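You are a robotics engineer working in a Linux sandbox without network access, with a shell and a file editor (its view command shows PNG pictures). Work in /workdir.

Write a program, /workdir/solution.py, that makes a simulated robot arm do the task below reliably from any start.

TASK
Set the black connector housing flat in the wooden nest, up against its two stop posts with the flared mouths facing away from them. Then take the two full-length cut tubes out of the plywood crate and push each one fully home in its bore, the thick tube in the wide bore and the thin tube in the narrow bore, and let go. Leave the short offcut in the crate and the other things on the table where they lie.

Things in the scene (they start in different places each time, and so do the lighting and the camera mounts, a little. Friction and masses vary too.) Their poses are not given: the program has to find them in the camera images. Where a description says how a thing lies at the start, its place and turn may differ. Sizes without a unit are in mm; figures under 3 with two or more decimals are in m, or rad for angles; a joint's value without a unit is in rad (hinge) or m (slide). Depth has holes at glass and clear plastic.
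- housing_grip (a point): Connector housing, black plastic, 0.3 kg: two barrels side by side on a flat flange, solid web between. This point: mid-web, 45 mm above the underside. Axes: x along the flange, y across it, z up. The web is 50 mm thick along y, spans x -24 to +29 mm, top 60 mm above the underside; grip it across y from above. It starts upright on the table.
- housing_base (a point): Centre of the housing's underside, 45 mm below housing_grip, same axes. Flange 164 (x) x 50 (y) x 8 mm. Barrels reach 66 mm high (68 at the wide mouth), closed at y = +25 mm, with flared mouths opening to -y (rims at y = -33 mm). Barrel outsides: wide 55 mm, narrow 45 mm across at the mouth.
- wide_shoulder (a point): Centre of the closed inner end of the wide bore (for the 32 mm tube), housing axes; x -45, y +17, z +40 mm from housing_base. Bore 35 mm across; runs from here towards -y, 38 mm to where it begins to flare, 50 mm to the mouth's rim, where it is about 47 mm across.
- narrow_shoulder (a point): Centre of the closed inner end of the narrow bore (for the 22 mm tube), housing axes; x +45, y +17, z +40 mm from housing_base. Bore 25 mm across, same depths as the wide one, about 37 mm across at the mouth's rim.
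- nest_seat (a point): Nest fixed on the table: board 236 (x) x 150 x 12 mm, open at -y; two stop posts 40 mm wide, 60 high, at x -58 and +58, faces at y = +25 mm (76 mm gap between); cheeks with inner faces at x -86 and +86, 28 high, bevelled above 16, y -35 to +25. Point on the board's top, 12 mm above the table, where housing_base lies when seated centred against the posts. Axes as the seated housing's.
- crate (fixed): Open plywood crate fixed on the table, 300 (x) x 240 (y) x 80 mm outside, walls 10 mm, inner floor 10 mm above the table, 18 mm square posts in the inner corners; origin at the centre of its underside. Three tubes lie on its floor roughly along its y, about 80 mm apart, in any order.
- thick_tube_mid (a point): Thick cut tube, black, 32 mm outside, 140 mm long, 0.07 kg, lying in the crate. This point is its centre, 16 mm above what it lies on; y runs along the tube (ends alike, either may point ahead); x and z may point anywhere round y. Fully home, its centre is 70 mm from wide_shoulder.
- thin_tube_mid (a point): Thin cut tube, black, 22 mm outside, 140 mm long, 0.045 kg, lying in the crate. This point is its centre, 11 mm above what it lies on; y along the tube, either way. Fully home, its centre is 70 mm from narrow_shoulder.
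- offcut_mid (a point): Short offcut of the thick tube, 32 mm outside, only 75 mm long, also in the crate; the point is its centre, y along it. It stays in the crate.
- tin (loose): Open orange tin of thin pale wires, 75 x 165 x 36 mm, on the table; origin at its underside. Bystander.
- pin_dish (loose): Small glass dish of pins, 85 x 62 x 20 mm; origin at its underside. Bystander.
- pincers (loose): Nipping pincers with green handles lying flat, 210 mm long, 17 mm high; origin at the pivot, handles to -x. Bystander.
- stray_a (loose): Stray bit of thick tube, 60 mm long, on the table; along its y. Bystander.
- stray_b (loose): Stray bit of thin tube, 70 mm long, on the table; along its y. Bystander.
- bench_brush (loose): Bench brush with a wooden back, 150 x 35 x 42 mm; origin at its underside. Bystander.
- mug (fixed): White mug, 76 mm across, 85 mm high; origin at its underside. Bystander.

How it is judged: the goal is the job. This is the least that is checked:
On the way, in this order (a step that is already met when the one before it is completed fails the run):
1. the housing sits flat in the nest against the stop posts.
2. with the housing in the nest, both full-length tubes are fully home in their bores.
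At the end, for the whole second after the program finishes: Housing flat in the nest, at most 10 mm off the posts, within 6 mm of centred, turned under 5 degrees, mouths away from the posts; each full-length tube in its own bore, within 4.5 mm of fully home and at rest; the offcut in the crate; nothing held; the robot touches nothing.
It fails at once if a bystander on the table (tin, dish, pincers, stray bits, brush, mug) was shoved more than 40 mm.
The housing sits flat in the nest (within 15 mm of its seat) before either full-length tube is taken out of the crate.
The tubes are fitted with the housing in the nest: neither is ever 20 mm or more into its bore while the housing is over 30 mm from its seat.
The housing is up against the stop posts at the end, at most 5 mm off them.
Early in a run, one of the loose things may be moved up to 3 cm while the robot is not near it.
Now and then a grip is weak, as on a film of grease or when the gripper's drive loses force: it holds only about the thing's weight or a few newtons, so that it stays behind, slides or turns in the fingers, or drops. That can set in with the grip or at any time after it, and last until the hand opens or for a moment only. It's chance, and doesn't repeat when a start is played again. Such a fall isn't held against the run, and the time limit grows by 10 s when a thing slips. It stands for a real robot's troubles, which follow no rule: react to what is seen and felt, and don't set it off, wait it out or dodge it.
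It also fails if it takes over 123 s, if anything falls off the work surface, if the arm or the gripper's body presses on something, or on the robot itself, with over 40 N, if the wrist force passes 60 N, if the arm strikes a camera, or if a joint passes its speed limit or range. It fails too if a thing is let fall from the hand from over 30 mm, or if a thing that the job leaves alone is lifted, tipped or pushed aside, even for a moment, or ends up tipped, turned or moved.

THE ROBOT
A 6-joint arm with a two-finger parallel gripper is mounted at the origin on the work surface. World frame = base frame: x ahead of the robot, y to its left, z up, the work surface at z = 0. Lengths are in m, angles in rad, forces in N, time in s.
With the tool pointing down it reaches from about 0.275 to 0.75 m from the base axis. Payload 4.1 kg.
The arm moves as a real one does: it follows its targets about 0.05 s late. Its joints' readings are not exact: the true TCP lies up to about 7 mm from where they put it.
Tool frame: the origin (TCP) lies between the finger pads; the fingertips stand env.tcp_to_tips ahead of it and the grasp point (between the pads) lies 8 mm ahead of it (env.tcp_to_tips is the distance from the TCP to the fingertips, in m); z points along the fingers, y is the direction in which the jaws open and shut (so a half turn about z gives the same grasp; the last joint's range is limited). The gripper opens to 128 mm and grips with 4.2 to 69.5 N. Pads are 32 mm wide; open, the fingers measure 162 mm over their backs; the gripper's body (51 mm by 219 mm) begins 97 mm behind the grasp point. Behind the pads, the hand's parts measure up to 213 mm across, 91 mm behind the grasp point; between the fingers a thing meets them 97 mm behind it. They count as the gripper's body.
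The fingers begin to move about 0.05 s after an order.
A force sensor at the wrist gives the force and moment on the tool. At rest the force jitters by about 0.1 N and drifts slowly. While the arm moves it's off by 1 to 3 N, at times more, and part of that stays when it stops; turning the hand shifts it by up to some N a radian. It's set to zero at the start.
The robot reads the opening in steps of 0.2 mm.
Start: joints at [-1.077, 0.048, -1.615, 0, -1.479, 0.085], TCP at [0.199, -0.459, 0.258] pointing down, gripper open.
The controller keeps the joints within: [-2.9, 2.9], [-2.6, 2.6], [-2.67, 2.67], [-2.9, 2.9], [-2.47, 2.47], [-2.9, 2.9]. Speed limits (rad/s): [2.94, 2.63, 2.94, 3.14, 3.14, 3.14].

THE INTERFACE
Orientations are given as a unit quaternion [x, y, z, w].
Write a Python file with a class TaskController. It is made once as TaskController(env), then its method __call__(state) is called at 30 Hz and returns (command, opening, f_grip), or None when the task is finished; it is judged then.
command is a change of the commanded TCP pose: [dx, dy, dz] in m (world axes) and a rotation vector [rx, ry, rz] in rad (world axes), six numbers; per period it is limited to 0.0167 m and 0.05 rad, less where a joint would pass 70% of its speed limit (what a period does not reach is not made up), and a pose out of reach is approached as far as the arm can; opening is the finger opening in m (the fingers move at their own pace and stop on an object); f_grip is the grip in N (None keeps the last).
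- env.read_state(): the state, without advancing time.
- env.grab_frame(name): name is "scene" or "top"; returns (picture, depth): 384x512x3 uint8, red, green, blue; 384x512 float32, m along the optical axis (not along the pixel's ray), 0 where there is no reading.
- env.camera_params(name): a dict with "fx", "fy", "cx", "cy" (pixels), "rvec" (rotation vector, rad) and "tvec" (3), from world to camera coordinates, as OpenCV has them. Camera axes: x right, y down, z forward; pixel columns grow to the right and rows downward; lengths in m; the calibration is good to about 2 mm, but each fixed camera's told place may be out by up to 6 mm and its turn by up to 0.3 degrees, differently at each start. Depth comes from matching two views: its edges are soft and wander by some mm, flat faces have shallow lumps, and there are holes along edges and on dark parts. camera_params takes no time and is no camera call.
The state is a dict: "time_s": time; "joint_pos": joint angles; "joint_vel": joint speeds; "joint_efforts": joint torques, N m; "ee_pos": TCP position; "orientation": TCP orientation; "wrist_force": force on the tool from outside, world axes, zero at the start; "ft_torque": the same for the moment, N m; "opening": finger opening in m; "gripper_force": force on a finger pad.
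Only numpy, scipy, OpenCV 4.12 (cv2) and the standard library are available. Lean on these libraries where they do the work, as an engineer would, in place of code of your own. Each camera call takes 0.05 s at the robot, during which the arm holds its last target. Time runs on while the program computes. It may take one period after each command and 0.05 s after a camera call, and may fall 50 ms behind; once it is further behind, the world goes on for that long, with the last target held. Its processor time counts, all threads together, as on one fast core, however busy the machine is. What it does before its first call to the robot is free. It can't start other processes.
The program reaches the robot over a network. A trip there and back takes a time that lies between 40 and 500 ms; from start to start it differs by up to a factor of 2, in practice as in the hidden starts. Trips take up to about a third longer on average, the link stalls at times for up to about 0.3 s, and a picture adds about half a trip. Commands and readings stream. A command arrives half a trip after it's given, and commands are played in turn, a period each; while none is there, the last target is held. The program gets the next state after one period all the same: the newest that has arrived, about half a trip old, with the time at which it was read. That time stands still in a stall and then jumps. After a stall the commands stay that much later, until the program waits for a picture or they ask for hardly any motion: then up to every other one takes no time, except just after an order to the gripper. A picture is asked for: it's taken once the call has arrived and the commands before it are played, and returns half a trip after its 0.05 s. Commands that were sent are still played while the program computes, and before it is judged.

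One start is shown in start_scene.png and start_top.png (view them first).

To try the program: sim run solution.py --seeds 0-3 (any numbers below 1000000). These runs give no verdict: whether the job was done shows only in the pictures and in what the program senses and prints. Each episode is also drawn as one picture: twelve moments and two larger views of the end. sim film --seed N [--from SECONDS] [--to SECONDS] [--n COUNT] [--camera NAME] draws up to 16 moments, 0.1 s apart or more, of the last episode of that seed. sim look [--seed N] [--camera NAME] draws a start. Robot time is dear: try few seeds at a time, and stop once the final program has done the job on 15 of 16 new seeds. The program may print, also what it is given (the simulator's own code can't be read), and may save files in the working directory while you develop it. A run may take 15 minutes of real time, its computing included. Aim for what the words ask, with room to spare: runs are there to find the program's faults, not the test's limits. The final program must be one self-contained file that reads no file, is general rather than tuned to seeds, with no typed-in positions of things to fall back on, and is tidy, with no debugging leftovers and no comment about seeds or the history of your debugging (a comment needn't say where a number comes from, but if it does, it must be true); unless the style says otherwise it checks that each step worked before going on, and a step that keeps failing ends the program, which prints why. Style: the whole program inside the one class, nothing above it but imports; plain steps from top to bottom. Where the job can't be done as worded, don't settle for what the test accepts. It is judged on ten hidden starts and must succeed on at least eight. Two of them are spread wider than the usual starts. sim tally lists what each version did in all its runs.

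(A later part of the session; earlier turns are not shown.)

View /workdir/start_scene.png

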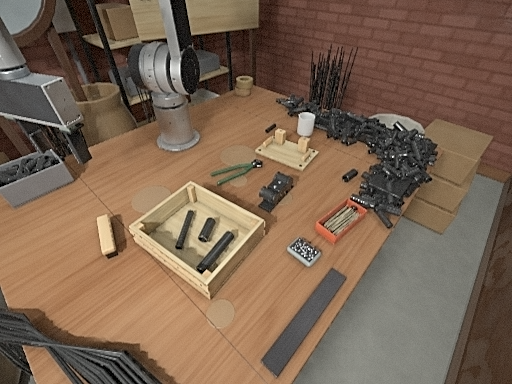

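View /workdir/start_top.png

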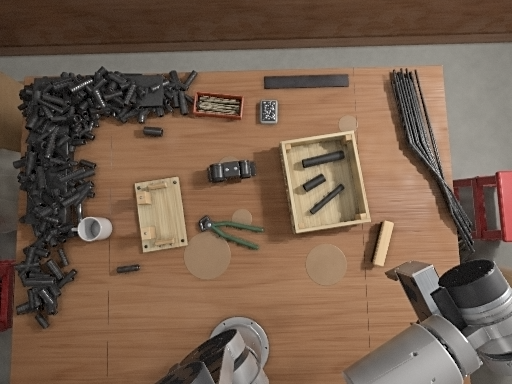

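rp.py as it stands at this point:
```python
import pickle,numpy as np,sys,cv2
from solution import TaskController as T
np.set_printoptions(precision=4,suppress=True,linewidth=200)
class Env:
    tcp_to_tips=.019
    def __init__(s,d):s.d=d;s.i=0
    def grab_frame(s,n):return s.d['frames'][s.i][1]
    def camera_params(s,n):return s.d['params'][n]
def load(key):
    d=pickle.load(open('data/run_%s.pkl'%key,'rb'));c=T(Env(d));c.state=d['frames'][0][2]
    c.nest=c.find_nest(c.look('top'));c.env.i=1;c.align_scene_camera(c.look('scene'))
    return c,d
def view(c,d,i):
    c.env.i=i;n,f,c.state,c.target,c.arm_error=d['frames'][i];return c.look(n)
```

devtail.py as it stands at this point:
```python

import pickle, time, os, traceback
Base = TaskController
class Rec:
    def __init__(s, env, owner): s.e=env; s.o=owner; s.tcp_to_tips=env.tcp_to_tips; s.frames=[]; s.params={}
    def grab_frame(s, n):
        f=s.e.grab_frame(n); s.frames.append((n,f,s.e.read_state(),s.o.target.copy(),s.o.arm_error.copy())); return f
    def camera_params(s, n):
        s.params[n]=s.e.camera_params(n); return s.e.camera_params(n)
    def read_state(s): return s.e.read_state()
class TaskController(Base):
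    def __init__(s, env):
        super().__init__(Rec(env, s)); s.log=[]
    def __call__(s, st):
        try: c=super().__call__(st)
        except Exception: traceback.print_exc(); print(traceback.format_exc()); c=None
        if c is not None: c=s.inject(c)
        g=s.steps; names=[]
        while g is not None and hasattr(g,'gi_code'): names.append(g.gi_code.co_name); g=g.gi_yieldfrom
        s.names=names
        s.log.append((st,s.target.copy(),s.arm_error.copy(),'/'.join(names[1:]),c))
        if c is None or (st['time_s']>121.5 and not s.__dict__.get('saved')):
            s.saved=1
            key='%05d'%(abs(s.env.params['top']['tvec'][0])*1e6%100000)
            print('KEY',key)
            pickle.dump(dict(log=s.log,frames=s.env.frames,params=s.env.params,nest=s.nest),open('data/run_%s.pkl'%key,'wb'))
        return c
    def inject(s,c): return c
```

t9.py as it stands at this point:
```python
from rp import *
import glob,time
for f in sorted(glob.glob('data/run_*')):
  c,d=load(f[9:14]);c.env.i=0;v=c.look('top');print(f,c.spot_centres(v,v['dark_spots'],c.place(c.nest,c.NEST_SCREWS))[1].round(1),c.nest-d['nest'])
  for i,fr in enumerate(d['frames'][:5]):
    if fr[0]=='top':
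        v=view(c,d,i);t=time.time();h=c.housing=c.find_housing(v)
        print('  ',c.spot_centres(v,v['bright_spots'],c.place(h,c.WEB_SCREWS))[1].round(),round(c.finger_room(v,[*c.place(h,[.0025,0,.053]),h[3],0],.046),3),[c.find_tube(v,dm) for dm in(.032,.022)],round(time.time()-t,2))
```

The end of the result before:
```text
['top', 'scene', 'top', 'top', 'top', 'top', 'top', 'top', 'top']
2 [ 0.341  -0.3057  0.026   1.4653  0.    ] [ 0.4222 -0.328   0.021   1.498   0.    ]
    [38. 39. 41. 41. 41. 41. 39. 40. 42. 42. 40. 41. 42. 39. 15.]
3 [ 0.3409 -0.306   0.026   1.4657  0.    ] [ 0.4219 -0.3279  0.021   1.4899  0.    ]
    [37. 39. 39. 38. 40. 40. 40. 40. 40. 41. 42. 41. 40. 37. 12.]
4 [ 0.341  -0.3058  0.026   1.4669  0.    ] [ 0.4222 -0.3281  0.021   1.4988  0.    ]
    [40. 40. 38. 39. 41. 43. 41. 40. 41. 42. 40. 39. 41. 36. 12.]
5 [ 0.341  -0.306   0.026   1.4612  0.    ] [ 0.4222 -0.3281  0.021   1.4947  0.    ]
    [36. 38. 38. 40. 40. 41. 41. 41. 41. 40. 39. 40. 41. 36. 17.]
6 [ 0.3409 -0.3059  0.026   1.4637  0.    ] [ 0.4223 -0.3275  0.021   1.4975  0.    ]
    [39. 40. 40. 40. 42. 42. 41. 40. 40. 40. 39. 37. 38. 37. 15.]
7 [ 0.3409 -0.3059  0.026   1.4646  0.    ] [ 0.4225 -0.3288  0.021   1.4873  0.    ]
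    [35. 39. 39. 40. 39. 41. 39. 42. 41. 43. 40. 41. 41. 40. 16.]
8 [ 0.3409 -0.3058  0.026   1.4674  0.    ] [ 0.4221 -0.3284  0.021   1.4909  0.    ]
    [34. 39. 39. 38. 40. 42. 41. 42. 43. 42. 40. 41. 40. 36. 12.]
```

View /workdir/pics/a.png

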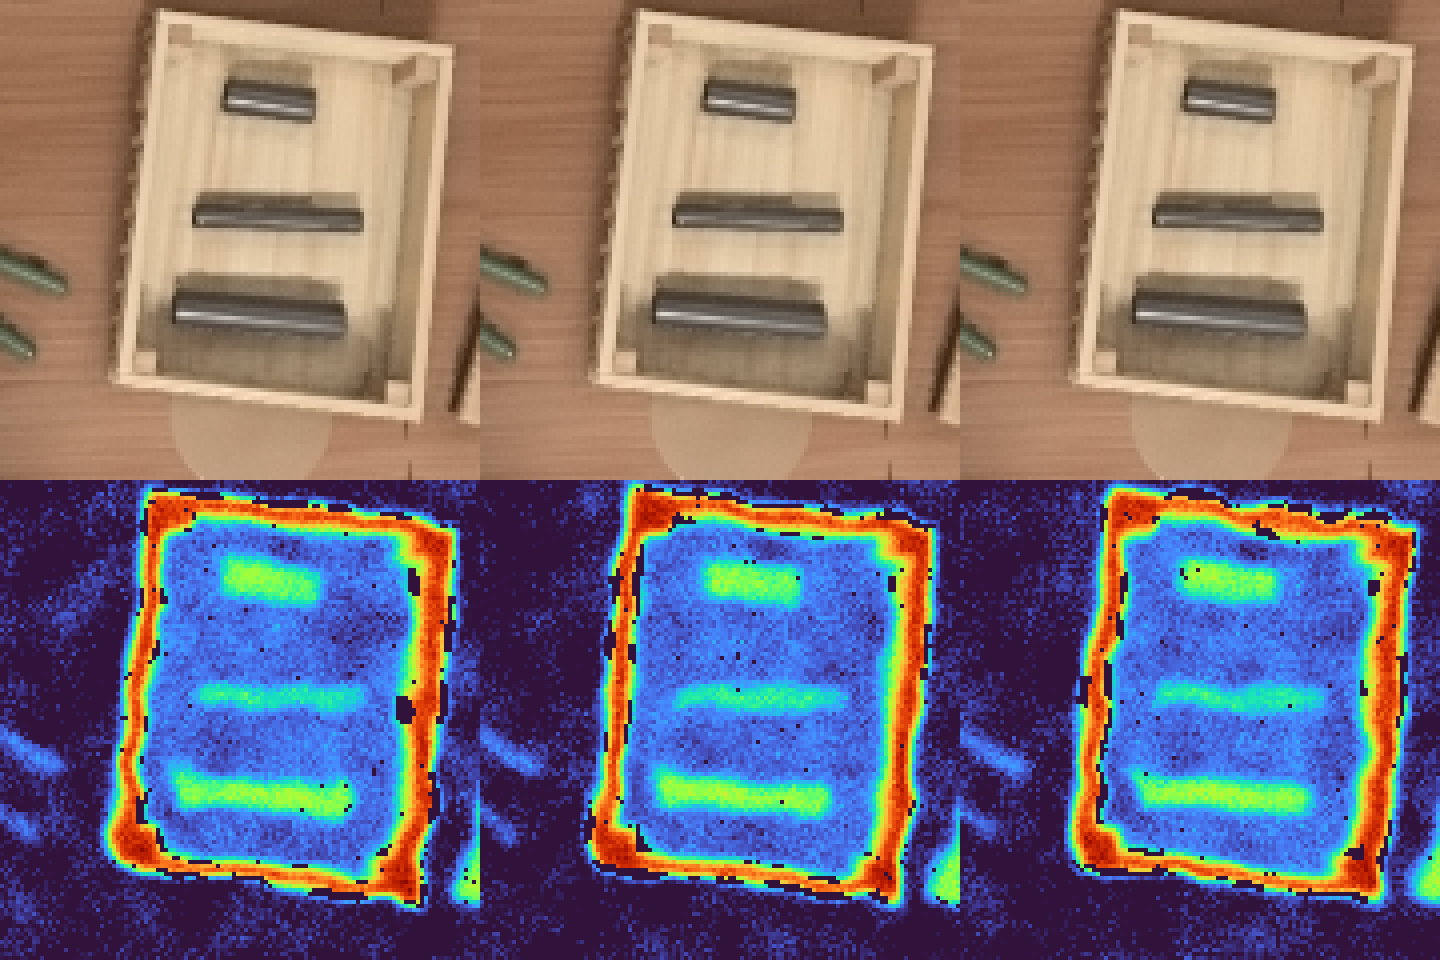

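```bash
cd /workdir && cat > t14.py <<'E'
from rp import *
from scipy.spatial.transform import Rotation as R
c,d=load('88479')
print(c.nest)
for n,f,st,tg,ae in d['frames'][:5]:
    M=R.from_quat(st['orientation']).as_matrix()
    print(round(st['time_s'],1),st['joint_pos'],tg,st['ee_pos']-ae,'z',M[:,2],'x',M[:,0])
v=view(c,d,2);print(c.find_housing(v))
E
python3 t14.py; sim film --seed 209 --from 22 --to 41 --n 16
```

```text
[0.4248 0.2892 0.012  0.0778]
0.2 [-1.0771  0.0482 -1.6145  0.0001 -1.4789  0.0849] [ 0.1987 -0.4588  0.2575 -1.162   0.    ] [ 0.1987 -0.4588  0.2575] z [ 0.0001  0.0001 -1.    ] x [ 0.3975 -0.9176 -0.0001]
1.0 [-1.0771  0.0482 -1.6145  0.0001 -1.4789  0.0849] [ 0.1987 -0.4588  0.2575 -1.162   0.    ] [ 0.1987 -0.4588  0.2575] z [ 0.      0.0001 -1.    ] x [ 0.3975 -0.9176 -0.0001]
21.8 [ 0.2792 -0.5659 -2.0617  0.0002 -1.6478  0.2778] [0.285 0.03  0.28  0.    0.   ] [0.2848 0.0304 0.2794] z [-0.002  -0.0004 -1.    ] x [ 1.      0.0015 -0.002 ]
41.9 [ 0.2788 -0.5675 -2.0617 -0.0001 -1.6479  0.2778] [0.285 0.03  0.28  0.    0.   ] [0.2849 0.0302 0.2799] z [-0.0004 -0.0003 -1.    ] x [ 1.      0.0011 -0.0004]
58.8 [ 0.2789 -0.567  -2.0618 -0.0001 -1.6479  0.2778] [0.285 0.03  0.28  0.    0.   ] [0.2849 0.0302 0.2797] z [-0.001  -0.0003 -1.    ] x [ 1.      0.0011 -0.001 ]
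[ 0.5854 -0.0037 -0.      3.7235  0.    ]
picture: /workdir/pics/part_5_209.png
```

View /workdir/pics/part_5_209.png

```bash
cd /workdir && ls -t pics | head -30; sim tally | tail -30
```

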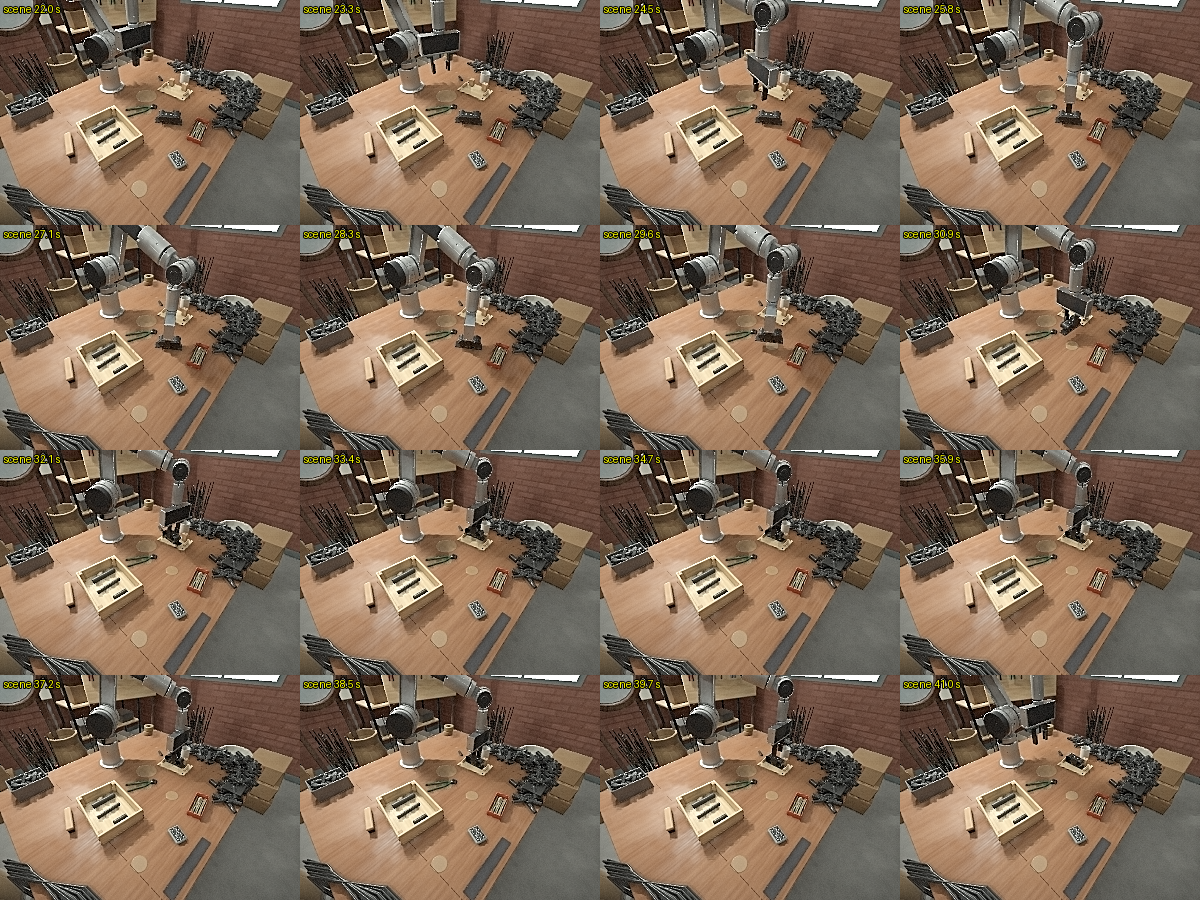

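```text
part_5_209.png
a.png
film_90_209.png
b.png
film_49_206.png
look_1.png
film_48_209.png
film_48_208.png
film_48_207.png
film_48_206.png
film_48_205.png
film_48_204.png
film_42_203.png
film_42_202.png
film_42_201.png
film_42_200.png
film_38_103.png
film_38_7.png
film_38_3.png
film_35_103.png
film_35_102.png
keep102.png
part_4_102.png
film_33_103.png
film_33_102.png
film_33_101.png
film_33_100.png
film_29_7.png
film_29_4.png
film_29_0.png
versions 1-5: 14 runs
version 6, dev.py: 4 runs, on seeds 2-5; peak wrist force 25 N, highest fall 4 mm, largest shift of a thing to be left alone 0 mm
version 7, dev.py: 4 runs, on seeds 0,3,6-7; peak wrist force 74 N, highest fall 62 mm, largest shift of a thing to be left alone 7 mm
version 8, dev.py: 3 runs, on seeds 0,3,6; peak wrist force 25 N, highest fall 72 mm, largest shift of a thing to be left alone 8 mm
version 9, dev.py: 1 runs, on seeds 7; peak wrist force 22 N, highest fall 0 mm, largest shift of a thing to be left alone 0 mm
version 10, dev.py: 3 runs, on seeds 0,4,7; peak wrist force 25 N, highest fall 7 mm, largest shift of a thing to be left alone 0 mm
version 11, solution.py: 4 runs, on seeds 100-103; peak wrist force 28 N, highest fall 2 mm, largest shift of a thing to be left alone 0 mm
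version 12, dev.py: 2 runs, on seeds 102-103; peak wrist force 26 N, highest fall 1 mm, largest shift of a thing to be left alone 0 mm
version 13, dev.py: 3 runs, on seeds 3,7,103; peak wrist force 65 N, highest fall 1 mm, largest shift of a thing to be left alone 0 mm
version 14, solution.py as it stands: 10 runs, on seeds 200-209; peak wrist force 68 N, highest fall 2 mm, largest shift of a thing to be left alone 0 mm
version 15, dev.py: 1 runs, on seeds 206; peak wrist force 15 N, highest fall 0 mm, largest shift of a thing to be left alone 0 mm
version 16, cap.py: 40 runs, on seeds 206,209,300-337; peak wrist force 0 N, highest fall 0 mm, largest shift of a thing to be left alone 0 mm
version 17, dev.py: 1 runs, on seeds 209; peak wrist force 30 N, highest fall 1 mm, largest shift of a thing to be left alone 0 mm
```

```bash
cd /workdir && python3 - <<'E'
s=open('devtail.py').read()
s=s.replace("if c is None or (st['time_s']>121.5 and not s.__dict__.get('saved')):","if st['time_s']>STOP: c=None\n        if c is None or (st['time_s']>121.5 and not s.__dict__.get('saved')):")
s=s.replace("Base = TaskController","Base = TaskController\nSTOP=globals().get('STOP',999)")
open('devtail.py','w').write(s)
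E
(cat solution.py; echo STOP=80; cat devtail.py) > dev.py; sim run dev.py --seeds 209; cat lg.py
```

View /workdir/pics/film_48_209.png

```text
seed 209: ran (81.74 s, 1.02 s of it while the program computed)
  peaks (forces smoothed over 0.04 s; joint_speed as a share of its limit): {'wrist_N': 22.16, 'joint_speed': 0.57}
  printed:
     18.3 s: touched the nest; the arm reads [1.  7.5 2.2] mm off the camera
     21.0 s: the housing is 137.4, -304.5, -12.0 mm and -151.1 deg off its seat
     35.8 s: the housing met a cheek
     43.6 s: the housing is -1.0, -1.2, -0.0 mm and 0.4 deg off its seat
     53.5 s: the tube has turned -16 deg and sunk -7 mm in the fingers
     64.3 s: the housing is -1.0, -1.2, -0.0 mm and 0.5 deg off its seat
     74.2 s: the tube has turned -12 deg and sunk -12 mm in the fingers
    KEY 88479
seed 209 drawn, picture: /workdir/pics/film_91_209.png
1 run
import pickle,numpy as np,sys
np.set_printoptions(precision=1,suppress=True,linewidth=220,floatmode='fixed')
d=pickle.load(open('data/run_%s.pkl'%sys.argv[1],'rb'));t0,t1,k=float(sys.argv[2]),float(sys.argv[3]),int(sys.argv[4])
from scipy.spatial.transform import Rotation as R
n=d['nest'];A=R.from_euler('z',n[3]).as_matrix()
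for i,(st,p,e,tag,c) in enumerate(d['log']):
    if t0<=st['time_s']<=t1 and i%k==0: print(i,'%.2f'%st['time_s'],tag[-28:],(p[:3]-n[:3])@A*1e3,(st['ee_pos']-e-p[:3])@A*1e3,st['wrist_force']@A,'%.1f %.1f v%.3f'%(st['opening']*1e3,st['gripper_force'],abs(st['joint_vel']).max()))
```

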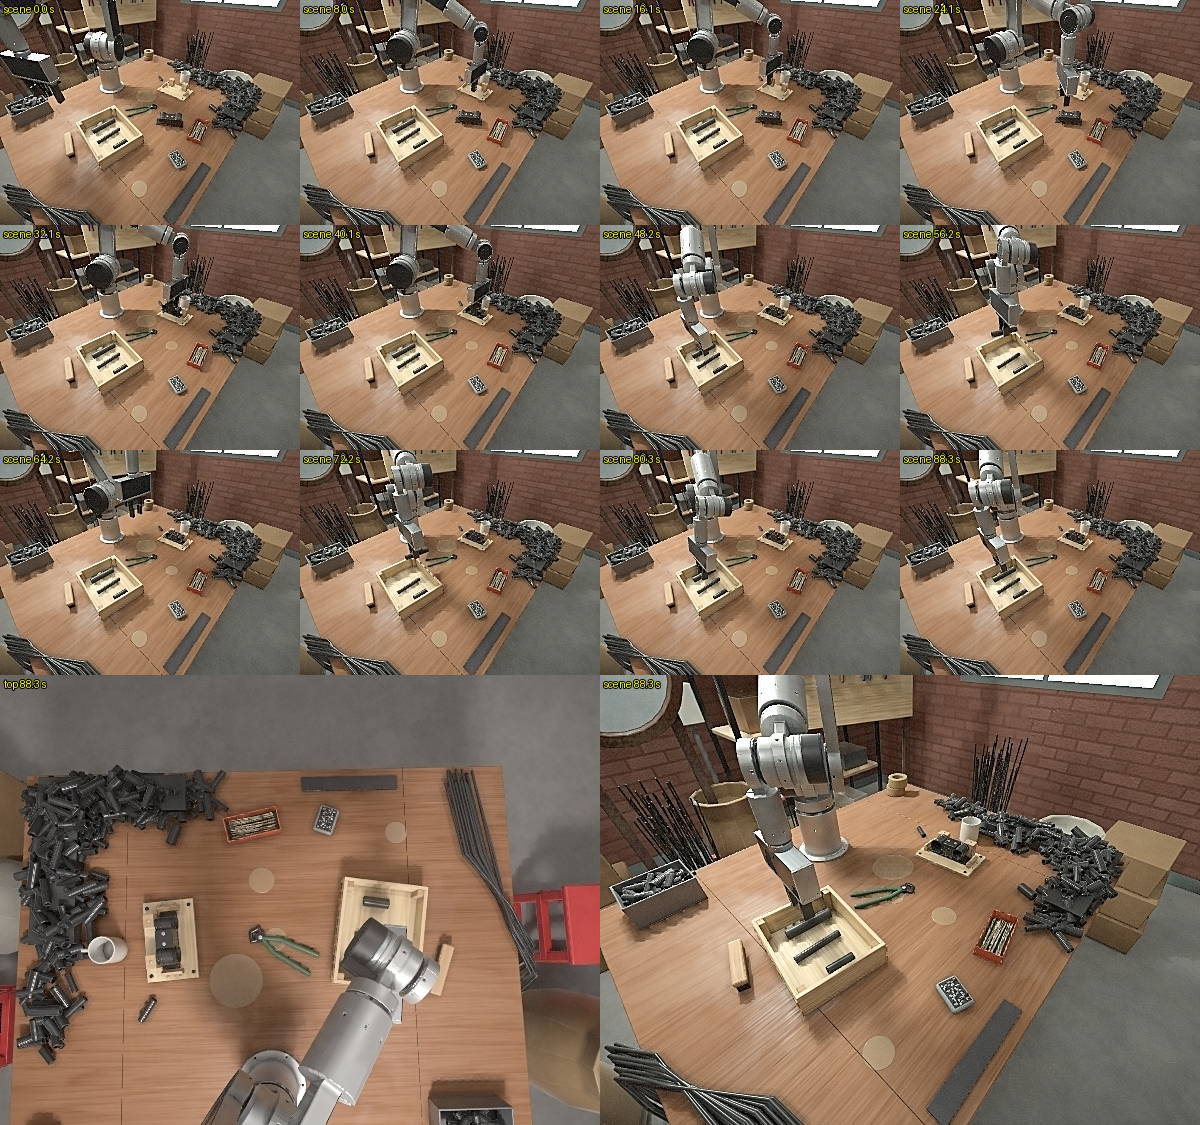

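```bash
cd /workdir && cat > t14.py <<'E'
from rp import *
from scipy.spatial.transform import Rotation as R
np.set_printoptions(precision=3,suppress=True,linewidth=220)
c,d=load('88479')
for i,(st,p,e,tag,cm) in enumerate(d['log']):
    if 43<st['time_s']<56 and i%12==0:
        M=R.from_quat(st['orientation']).as_matrix()
        print('%.1f'%st['time_s'],tag[-20:],p,st['joint_pos'],M[:,2],st['wrist_force'].round(1),round(st['opening']*1e3,1))
for i,f in enumerate(d['frames']):
    if i>2 and f[0]=='top':
        v=view(c,d,i);c.housing=c.find_housing(v);print(i,f[2]['time_s'],c.find_tube(v,.032))
E
python3 t14.py
```

```text
43.0 _housing/survey/move [0.286 0.031 0.279 0.    0.   ] [ 0.378 -0.488 -2.057  0.    -1.569  0.366] [ 0.003  0.002 -1.   ] [-1.2 -1.6 -0.3] 70.0
43.4 vey/move/settle/hold [0.285 0.03  0.28  0.    0.   ] [ 0.278 -0.569 -2.063  0.    -1.647  0.279] [-0.  0. -1.] [-1.1 -0.9 -0. ] 70.0
44.5 fetch_tube/pick/move [0.286 0.027 0.279 0.014 0.   ] [ 0.279 -0.568 -2.062  0.    -1.648  0.278] [-0. -0. -1.] [-0.8 -0.5  0.1] 70.0
44.9 fetch_tube/pick/move [ 0.291 -0.01   0.263  0.169  0.   ] [ 0.257 -0.568 -2.066  0.    -1.643  0.225] [ 0.001  0.    -1.   ] [-0.7  0.1  0.3] 58.1
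45.3 fetch_tube/pick/move [ 0.304 -0.091  0.229  0.511  0.   ] [ 0.113 -0.558 -2.095  0.    -1.602 -0.093] [ 0.003  0.    -1.   ] [-1.1  0.1 -0. ] 57.9
45.7 fetch_tube/pick/move [ 0.32  -0.191  0.187  0.933  0.   ] [-0.186 -0.458 -2.112  0.    -1.485 -0.773] [ 0.003 -0.001 -1.   ] [-0.5 -1.7 -0.2] 57.9
46.1 fetch_tube/pick/move [ 0.333 -0.273  0.153  1.279  0.   ] [-0.449 -0.252 -2.052 -0.    -1.343 -1.461] [-0.001  0.    -1.   ] [-0.6 -1.8 -0.1] 57.9
46.5 fetch_tube/pick/move [ 0.339 -0.311  0.137  1.44   0.   ] [-0.591 -0.069 -1.96  -0.    -1.254 -1.913] [-0.003  0.002 -1.   ] [-0.4 -2.7 -0.5] 57.9
46.9 fetch_tube/pick/move [ 0.34  -0.315  0.117  1.457  0.   ] [-0.64   0.007 -1.913 -0.    -1.224 -2.088] [-0.002  0.001 -1.   ] [-0.2 -2.2 -0. ] 57.9
47.3 fetch_tube/pick/move [ 0.34  -0.315  0.076  1.457  0.   ] [-0.641  0.036 -1.942 -0.    -1.161 -2.098] [ 0.002 -0.002 -1.   ] [-0.4 -2.6  0.1] 57.9
47.7 fetch_tube/pick/move [ 0.34  -0.315  0.069  1.457  0.   ] [-0.641  0.083 -1.973 -0.    -1.089 -2.098] [-0.003  0.002 -1.   ] [-0.  -2.2  0.2] 57.9
48.1 fetch_tube/pick/move [ 0.34  -0.315  0.041  1.457  0.   ] [-0.641  0.091 -1.979 -0.    -1.067 -2.098] [ 0.004 -0.003 -1.   ] [ 0.4 -2.3  0.6] 57.9
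48.5 ick/move/settle/hold [ 0.34  -0.315  0.035  1.457  0.   ] [-0.641  0.139 -2.001 -0.    -1.004 -2.098] [-0.003  0.002 -1.   ] [ 0.  -2.3 -0.5] 57.9
48.9 ait_for_fingers/hold [ 0.34  -0.315  0.035  1.457  0.   ] [-0.641  0.14  -2.002 -0.    -0.998 -2.098] [ 0. -0. -1.] [-0.  -1.7  0.1] 57.9
49.3 tube/fetch_tube/move [ 0.34  -0.315  0.035  1.457  0.   ] [-0.641  0.14  -2.002 -0.    -0.998 -2.098] [ 0.001 -0.001 -1.   ] [-0.3 -1.9 -0.6] 31.6
49.7 tube/fetch_tube/move [ 0.34  -0.315  0.075  1.457  0.   ] [-0.642  0.139 -2.002  0.    -1.002 -2.098] [-0.001  0.001 -1.   ] [ 0.3 -2.3 -1.6] 31.8
50.1 tube/fetch_tube/move [ 0.34  -0.315  0.131  1.457  0.   ] [-0.642  0.064 -1.963  0.    -1.112 -2.098] [ 0.002 -0.001 -1.   ] [ 0.2 -1.4 -0.6] 31.8
50.5 ube/move/settle/hold [ 0.34  -0.315  0.135  1.457  0.   ] [-0.642  0.007 -1.91   0.    -1.22  -2.098] [ 0.004 -0.003 -1.   ] [-0.1 -1.7 -0.6] 31.8
50.9 tube/fetch_tube/move [ 0.34  -0.312  0.135  1.454  0.   ] [-0.642  0.011 -1.911  0.    -1.222 -2.098] [-0.002  0.002 -1.   ] [-0.2 -1.9 -0.8] 31.8
51.3 tube/fetch_tube/move [ 0.345 -0.264  0.135  1.413  0.   ] [-0.63   0.001 -1.921  0.    -1.222 -2.078] [-0.002  0.001 -1.   ] [ 0.4 -2.2 -1.1] 31.8
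51.7 tube/fetch_tube/move [ 0.356 -0.153  0.135  1.318  0.   ] [-0.506 -0.092 -2.009  0.    -1.225 -1.903] [-0.  0. -1.] [ 0.3 -1.9 -0.7] 31.8
52.1 tube/fetch_tube/move [ 0.371 -0.012  0.135  1.199  0.   ] [-0.212 -0.225 -2.124  0.    -1.241 -1.507] [ 0.002 -0.    -1.   ] [-0.1 -0.4 -0.9] 31.8
52.5 tube/fetch_tube/move [0.382 0.105 0.135 1.099 0.   ] [ 0.155 -0.246 -2.14   0.    -1.246 -1.03 ] [ 0.002  0.    -1.   ] [ 0.5 -2.1 -1.1] 31.8
52.9 tube/fetch_tube/move [0.388 0.159 0.135 1.053 0.   ] [ 0.424 -0.148 -2.059  0.    -1.232 -0.668] [-0.001 -0.    -1.   ] [-1.  -0.7 -0.6] 31.8
53.3 ube/move/settle/hold [0.388 0.164 0.135 1.049 0.   ] [ 0.512 -0.088 -2.005  0.    -1.226 -0.54 ] [-0.001 -0.    -1.   ] [-0.2 -1.4 -1.1] 31.8
54.2 h_tube/lay_down/move [0.388 0.164 0.146 1.049 0.   ] [ 0.514 -0.085 -2.002  0.    -1.225 -0.534] [-0.  0. -1.] [-0.6 -1.8 -0.9] 31.8
54.6 h_tube/lay_down/move [0.388 0.16  0.157 1.052 0.002] [ 0.514 -0.099 -1.981  0.    -1.26  -0.534] [ 0.  0. -1.] [-0.4 -1.7 -0.7] 31.8
55.0 h_tube/lay_down/move [0.383 0.111 0.157 1.094 0.031] [ 0.506 -0.109 -1.978 -0.002 -1.278 -0.55 ] [-0.003 -0.004 -1.   ] [-0.  -1.5 -1. ] 31.8
55.4 h_tube/lay_down/move [ 0.372 -0.002  0.157  1.19   0.097] [ 0.394 -0.162 -2.027 -0.028 -1.307 -0.708] [-0.018 -0.036 -0.999] [-0.8 -1.4 -1.2] 31.8
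55.8 h_tube/lay_down/move [ 0.357 -0.143  0.157  1.31   0.179] [ 0.161 -0.224 -2.093 -0.1   -1.329 -1.025] [-0.038 -0.104 -0.994] [-0.7 -1.7 -1.4] 31.8
3 43.975 [ 0.341 -0.306  0.026  1.457  0.   ]
5 64.7583 [ 0.333 -0.31   0.026  1.453  0.   ]
```

```bash
cd /workdir && cat > t15.py <<'E'
from rp import *
import sys
ims=[]
for key in sys.argv[1:]:
  c,d=load(key)
  print(key,'scene centre',c.cameras['scene']['centre'],'told',-cv2.Rodrigues(np.array(d['params']['scene']['rvec']))[0].T@d['params']['scene']['tvec'])
  for i,f in enumerate(d['frames']):
    if i>2 and f[0]=='scene':
        v=view(c,d,i);dia=.032 if c.state['opening']>.027 else .022;aa=max(.019+.004-dia/2,.009)
        inward=c.nest[3]+np.pi/2;h=inward+c.wrap(2*(c.target[3]-inward))/2
        r=c.tube_in_hand(v,dia,h,aa);print(i,dia,np.degrees(r[0]).round(),r[1])
        pose=np.array([*(c.tcp()-[0,0,aa]),h]);u,w=c.project(v['camera'],pose[:3]).astype(int)
        s=np.s_[w-30:w+30,u-40:u+40];im=cv2.resize(f[1][0][s][...,::-1],None,fx=5,fy=5,interpolation=cv2.INTER_CUBIC)
        for q in c.project(v['camera'],c.place(pose,c.tube_parts(dia)[0]+[.009,0,0])): cv2.circle(im,tuple(((q-[u-40,w-30]+.5)*5).astype(int).tolist()),1,(0,0,255))
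        P=c.local(pose,v['points']);P=P[(abs(P)<[.1,.06,.075]).all(1)]
        a=np.zeros((300,400,3),'u1');b=a.copy()
        for x,y,z in P:
            col=tuple(cv2.applyColorMap(np.array([[np.clip(128+y*2100,0,255)]],'u1'),cv2.COLORMAP_TURBO)[0,0].tolist())
            cv2.circle(a,(int(200+x*2000),int(150-z*2000)),2,col,-1)
            if abs(x)>.024: cv2.circle(b,(int(200+y*2000),int(150-z*2000)),2,col,-1)
        cv2.circle(b,(200,150),int(dia*1000),(255,255,255));cv2.rectangle(a,(78,int(150-dia*1000)),(358,int(150+dia*1000)),(255,255,255))
        ims.append(np.hstack([im,a,b]))
cv2.imwrite('pics/a.png',np.vstack(ims))
E
python3 t15.py 88479 67554
```

View /workdir/pics/a.png

```text
88479 scene centre [ 0.9441 -0.5107  0.6649] told [ 0.9416 -0.5362  0.6685]
4 0.032 -14.0 -0.009000000000000001
6 0.032 -12.0 -0.012
67554 scene centre [ 0.9736 -0.5298  0.6414] told [ 0.9731 -0.5423  0.6381]
4 0.032 15.0 0.004
6 0.032 2.0 0.0
8 0.022 -1.0 -0.0010000000000000009
```

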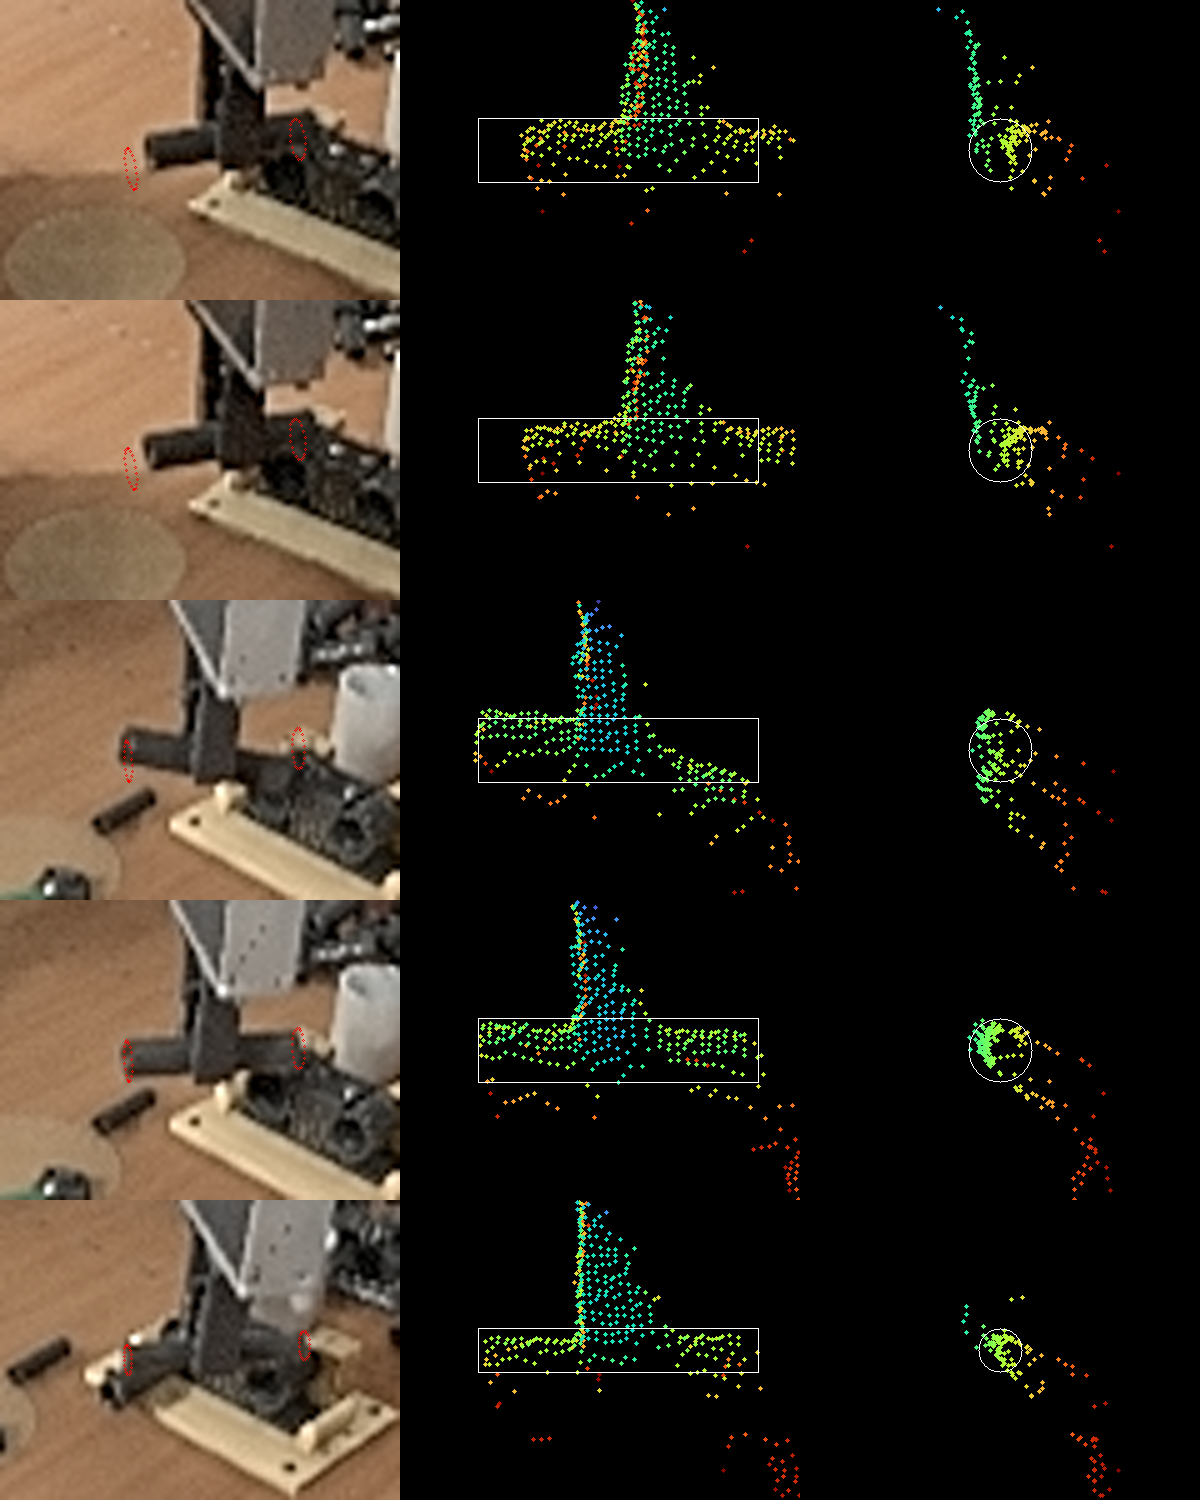

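```bash
cd /workdir && cp solution.py v14.py && cat > t16.py <<'E'
import pickle,numpy as np,sys,cv2,glob
from v14 import TaskController as T
from rp import Env
np.set_printoptions(precision=1,suppress=True,linewidth=200)
def new(self, view, heading):
    hand = [*self.tcp(), heading]
    points, eye = self.local(hand, view["points"]), self.local(hand, view["camera"]["centre"])
    points = points[(np.linalg.norm(points + [0, 0, 0.010], axis=1) < 0.085) & (abs(points[:, 1]) < 0.045)]
    x, _, z = (eye + (points - eye) * (eye[1] / (eye[1] - points[:, 1:2]))).T
    fingers = z > 0.030
    if fingers.sum()<10: return 0,0
    centre=np.median(x[fingers])
    tube = (abs(x - centre) > 0.030) | (z < -0.040)
    if tube.sum() < 30: return 0.0,tube.sum()
    dx, dz = cv2.fitLine(np.c_[x[tube], z[tube]].astype(np.float32)*1000, cv2.DIST_HUBER, 10, 0.01, 0.001)[:2, 0]
    self.dbg=(x,z,tube)
    return np.degrees(-np.arctan(dz / dx)),tube.sum()
rng=np.random.default_rng(0);ims=[]
for f in sorted(glob.glob('data/run_*')):
  d=pickle.load(open(f,'rb'));c=T(Env(d));c.state=d['frames'][0][2]
  c.nest=c.find_nest(c.look('top'))
  if len(d['frames'])<2 or d['frames'][1][0]!='scene': continue
  c.env.i=1;v=c.look('scene');raw=v['camera']['centre'].copy();c.align_scene_camera(v);al=v['camera']['centre'].copy()
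  print(f,(al-raw)*1000)
  for i,fr in enumerate(d['frames']):
    if i>2 and fr[0]=='scene':
        c.env.i=i;n,_,c.state,c.target,c.arm_error=fr
        dia=.032 if c.state['opening']>.027 else .022;aa=max(.019+.004-dia/2,.009)
        inward=c.nest[3]+np.pi/2;h=inward+c.wrap(2*(c.target[3]-inward))/2
        c.cameras['scene']['centre']=al;r=c.tube_in_hand(c.look('scene'),dia,h,aa);out=[]
        for k in range(8):
            c.cameras['scene']['centre']=raw+(k<7)*rng.uniform(-1,1,3)*[.012,.012,.003];o=new(c,c.look('scene'),h);out.append(o[0])
        print('  ',i,dia,'old',np.degrees(r[0]).round(),round(r[1]*1000),'new',np.array(out),o[1])
        a=np.zeros((200,250,3),'u1')
        for x,z,t in zip(*c.dbg): cv2.circle(a,(int(125+x*1300),int(90-z*1300)),1,(0,255,0) if t else (0,0,255),-1)
        cv2.putText(a,'%.1f'%out[-1],(3,14),0,.5,(255,255,255));ims.append(a)
ims+=[ims[0]*0]*(-len(ims)%6);cv2.imwrite('pics/a.png',np.vstack([np.hstack(ims[i:i+6]) for i in range(0,len(ims),6)]))
E
python3 t16.py
```

View /workdir/pics/a.png

```text
data/run_54951.pkl [ 5.  -0.5  0. ]
   5 0.032 old 2.0 -1 new [3.3 1.8 3.1 2.9 0.  1.6 3.  3. ] 150
   7 0.022 old 0.0 -1 new [0.7 0.6 0.6 0.6 0.5 0.9 0.7 1. ] 108
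data/run_67554.pkl [ 0.5 12.5  0. ]
   4 0.032 old 15.0 4 new [14.1 13.8 14.5 14.1 14.4 14.1 14.1 14.3] 126
   6 0.032 old 2.0 0 new [2.6 2.5 3.5 2.4 2.4 4.  2.1 3.9] 141
   8 0.022 old -1.0 -1 new [ 1.2 -0.2 -0.1  1.2  1.2  1.4  1.7  0.7] 120
data/run_76009.pkl [-2.   5.5  0. ]
   4 0.032 old -1.0 2 new [-0.8 -1.6 -1.5 -1.7 -1.7 -1.9 -0.8 -1.4] 157
   6 0.022 old 1.0 1 new [4.4 3.6 4.  3.6 4.2 4.4 3.9 4.2] 128
data/run_78280.pkl [-8. -2.  0.]
   4 0.032 old 0.0 -2 new [-1.  -1.6 -1.3 -1.5 -2.1 -1.5 -1.3 -1.6] 159
   6 0.022 old 16.0 4 new [15.8 15.8 15.3 14.8 15.6 15.6 15.8 15.4] 150
   8 0.022 old -1.0 -1 new [-2.3 -2.6 -1.7 -2.3 -2.2 -1.6 -1.5 -1.8] 135
data/run_79747.pkl [0.5 8.  0. ]
data/run_86589.pkl [-0.5  7.5  0. ]
   4 0.032 old 0.0 0 new [ 0.2 -0.1 -0.1  0.2  0.3  0.5  0.3 -0.2] 119
   6 0.022 old 1.0 7 new [3.1 3.  2.1 2.8 2.6 2.6 2.6 2.7] 102
data/run_87275.pkl [1. 1. 0.]
   4 0.032 old 1.0 -2 new [1.4 2.  1.1 1.1 0.8 1.7 0.5 1.5] 197
   6 0.022 old 1.0 1 new [-1.3 -0.9 -0.9 -0.9 -1.  -1.  -0.9 -0.4] 133
data/run_88479.pkl [ 2.5 25.5  0. ]
   4 0.032 old -14.0 -9 new [-0.2 -0.2  0.  -0.   0.2  0.1 -0.   0.1] 136
   6 0.032 old -12.0 -12 new [1.6 1.4 1.9 1.  1.  1.8 1.1 1.4] 130
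data/run_94206.pkl [0. 7. 0.]
   4 0.032 old 2.0 -2 new [-0.3  0.6  0.2 -1.4 -0.8  0.8  1.   0.7] 166
   7 0.022 old 1.0 -1 new [2.8 2.1 2.2 1.2 1.1 3.5 1.3 1.9] 126
data/run_98096.pkl [-4.5  4.5  0. ]
   4 0.032 old -12.0 -10 new [ 2.9  0.1 -0.4 -0.8  0.2 -1.3  2.3 -0.4] 136
   6 0.022 old -12.0 -11 new [48.  80.5 80.3 76.  84.5 83.2 84.1 81. ] 152
data/run_98234.pkl [4. 8. 0.]
   4 0.032 old 0.0 0 new [-0.3  0.4 -0.   0.2 -0.3  0.6  0.9 -0.2] 118
   6 0.022 old 0.0 1 new [0.9 0.2 1.1 1.2 0.9 1.  1.2 1.2] 100
```

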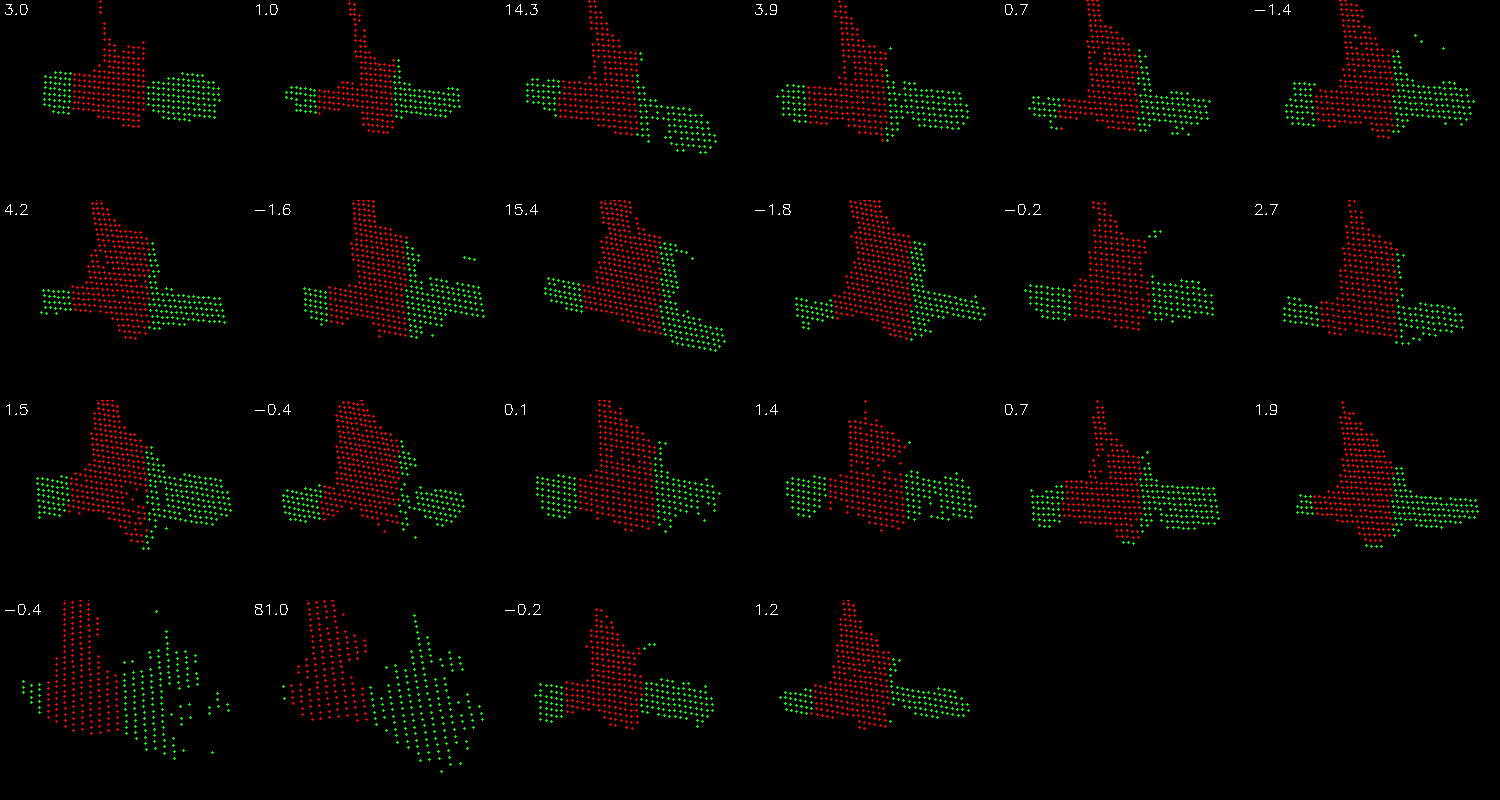

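```bash
cd /workdir && cat > t17.py <<'E'
import pickle,numpy as np,sys,cv2,glob
from v14 import TaskController as T
from rp import Env
np.set_printoptions(precision=1,suppress=True,linewidth=200)
def prep(self,view,heading,dia):
    hand = [*self.tcp(), heading]
    P, eye = self.local(hand, view["points"]), self.local(hand, view["camera"]["centre"])
    P = P[(abs(P)<[.11,.07,.11]).all(1)]
    F=P[(abs(P-[0,0,.035])<[.045,.07,.015]).all(1)]
    cx=np.percentile(F[:,0],[10,90]).mean()
    P=P-[cx,0,0]
    m=(np.hypot(P[:,0],P[:,2]+.01)<.083)&(abs(P[:,1])<.04)&((abs(P[:,0])>.026)|(P[:,2]<-.035))
    return P[m],eye,cx
def A(self,view,heading,dia):
    P,eye,cx=prep(self,view,heading,dia)
    x, _, z = (eye + (P - eye) * (eye[1] / (eye[1] - P[:, 1:2]))).T
    dx, dz = cv2.fitLine(np.c_[x, z].astype(np.float32)*1000, cv2.DIST_HUBER, 10, 0.01, 0.001)[:2, 0]
    return np.degrees(-np.arctan(dz / dx))
def B(self,view,heading,dia):
    P,eye,cx=prep(self,view,heading,dia)
    x,y,z=P.T;y=y-np.median(y)+np.sign(eye[1])*dia/5
    pitches, drops = np.meshgrid(np.radians(np.arange(-90, 90, 1.0)), np.arange(-0.002, 0.036, 0.001))
    off_axis = np.hypot(y, (x * np.sin(pitches[..., None]) + z * np.cos(pitches[..., None]) + drops[..., None]))
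    support = np.exp(-0.5 * ((off_axis - dia / 2) / 0.003) ** 2).sum(2)
    return np.degrees(pitches.flat[support.argmax()])
def C(self,view,heading,dia):
    P,eye,cx=prep(self,view,heading,dia)
    dx, dz = cv2.fitLine((P[:,[0,2]]*1000).astype(np.float32), cv2.DIST_HUBER, 10, 0.01, 0.001)[:2, 0]
    return np.degrees(-np.arctan(dz / dx))
def D(self,view,heading,dia):
    P,eye,cx=prep(self,view,heading,dia)
    P=P[P[:,1]*np.sign(eye[1])>np.median(P[:,1]*np.sign(eye[1]))-.012]
    x, _, z = (eye + (P - eye) * (eye[1] / (eye[1] - P[:, 1:2]))).T
    dx, dz = cv2.fitLine(np.c_[x, z].astype(np.float32)*1000, cv2.DIST_HUBER, 10, 0.01, 0.001)[:2, 0]
    return np.degrees(-np.arctan(dz / dx))
rng=np.random.default_rng(0)
for f in sorted(glob.glob('data/run_*')):
  d=pickle.load(open(f,'rb'));c=T(Env(d));c.state=d['frames'][0][2]
  c.nest=c.find_nest(c.look('top'))
  if len(d['frames'])<2 or d['frames'][1][0]!='scene': continue
  c.env.i=1;v=c.look('scene');raw=v['camera']['centre'].copy()
  for i,fr in enumerate(d['frames']):
    if i>2 and fr[0]=='scene':
        c.env.i=i;n,_,c.state,c.target,c.arm_error=fr
        dia=.032 if c.state['opening']>.027 else .022
        inward=c.nest[3]+np.pi/2;h=inward+c.wrap(2*(c.target[3]-inward))/2;out=[]
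        for k in range(6):
            c.cameras['scene']['centre']=raw+rng.uniform(-1,1,3)*[.008,.008,.003];v=c.look('scene');out.append([g(c,v,h,dia) for g in(A,B,C,D)])
        P,eye,cx=prep(c,v,h,dia)
        print(f[-9:-4],i,dia,'obl %.0f'%np.degrees(np.arctan(eye[0]/eye[1])),'side %.2f'%(h-inward),len(P),np.min(out,0),np.max(out,0))
E
python3 t17.py
```

```text
54951 5 0.032 obl 9 side -0.60 156 [2.8 2.  0.4 1.2] [3.4 2.  1.6 2.1]
54951 7 0.022 obl 14 side -0.60 111 [ 1.   7.  -1.1  0.4] [1.6 7.  1.3 0.8]
67554 4 0.032 obl 17 side -0.60 124 [13.2 15.  13.4 14.2] [14.2 15.  14.5 14.6]
67554 6 0.032 obl 17 side -0.60 134 [1.7 2.  0.9 2.1] [2.2 2.  2.7 2.3]
67554 8 0.022 obl 21 side -0.60 99 [0.3 3.  0.8 0.1] [0.8 4.  1.2 0.1]
76009 4 0.032 obl 20 side -0.60 149 [-2.4  0.  -1.6 -2.4] [-1.3  0.  -0.5 -2.1]
76009 6 0.022 obl 25 side -0.60 118 [ 2.7 -1.   0.2  2.3] [ 3.  -1.   1.5  2.4]
78280 4 0.032 obl 24 side -0.60 139 [-2.   0.  -1.7 -1.6] [-2.   0.  -1.7 -1.6]
78280 6 0.022 obl 31 side -0.60 108 [16.9 17.  15.8 16.5] [17.3 17.  16.5 16.7]
78280 8 0.022 obl 29 side -0.60 98 [-0.9 -1.  -2.6 -0.6] [-0.4 -1.  -1.3 -0.5]
86589 4 0.032 obl 19 side -0.60 129 [-0.2  0.  -0.5 -0.5] [ 0.5  0.   0.4 -0.5]
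86589 6 0.022 obl 23 side -0.60 100 [ 1.5 -1.   0.5  1.2] [2.  0.  1.5 1.4]
87275 4 0.032 obl 24 side -0.60 174 [1.6 1.  0.2 0.7] [1.8 1.  1.3 0.8]
87275 6 0.022 obl 30 side -0.60 114 [-0.4  2.  -1.6 -0. ] [ 0.1  3.  -1.1 -0. ]
88479 4 0.032 obl 22 side -0.60 124 [ 0.2  1.  -1.  -0.5] [ 0.8  2.  -0.3 -0.2]
88479 6 0.032 obl 22 side -0.60 130 [ 1.4  0.  -0.5  1.5] [1.7 0.  1.2 2. ]
94206 4 0.032 obl 16 side -0.60 165 [0.4 2.  1.  0.1] [0.7 2.  1.7 0.3]
94206 7 0.022 obl 21 side -0.60 110 [1.4 0.  1.2 1.3] [1.5 4.  2.3 1.6]
98096 4 0.032 obl 56 side 0.00 107 [  2.4 -11.   -4.   -0.3] [ 3.2 -9.  -2.5  0.6]
98096 6 0.022 obl 60 side 0.00 60 [ 6.8 -5.   0.5  6.2] [ 7.2 -4.   1.6  6.4]
98234 4 0.032 obl 18 side -0.60 119 [-0.   0.   0.1  1.1] [1.2 0.  1.7 1.4]
98234 6 0.022 obl 22 side -0.60 99 [-0.2 -7.   0.5 -0.3] [-0.1 -7.   0.9 -0.1]
```

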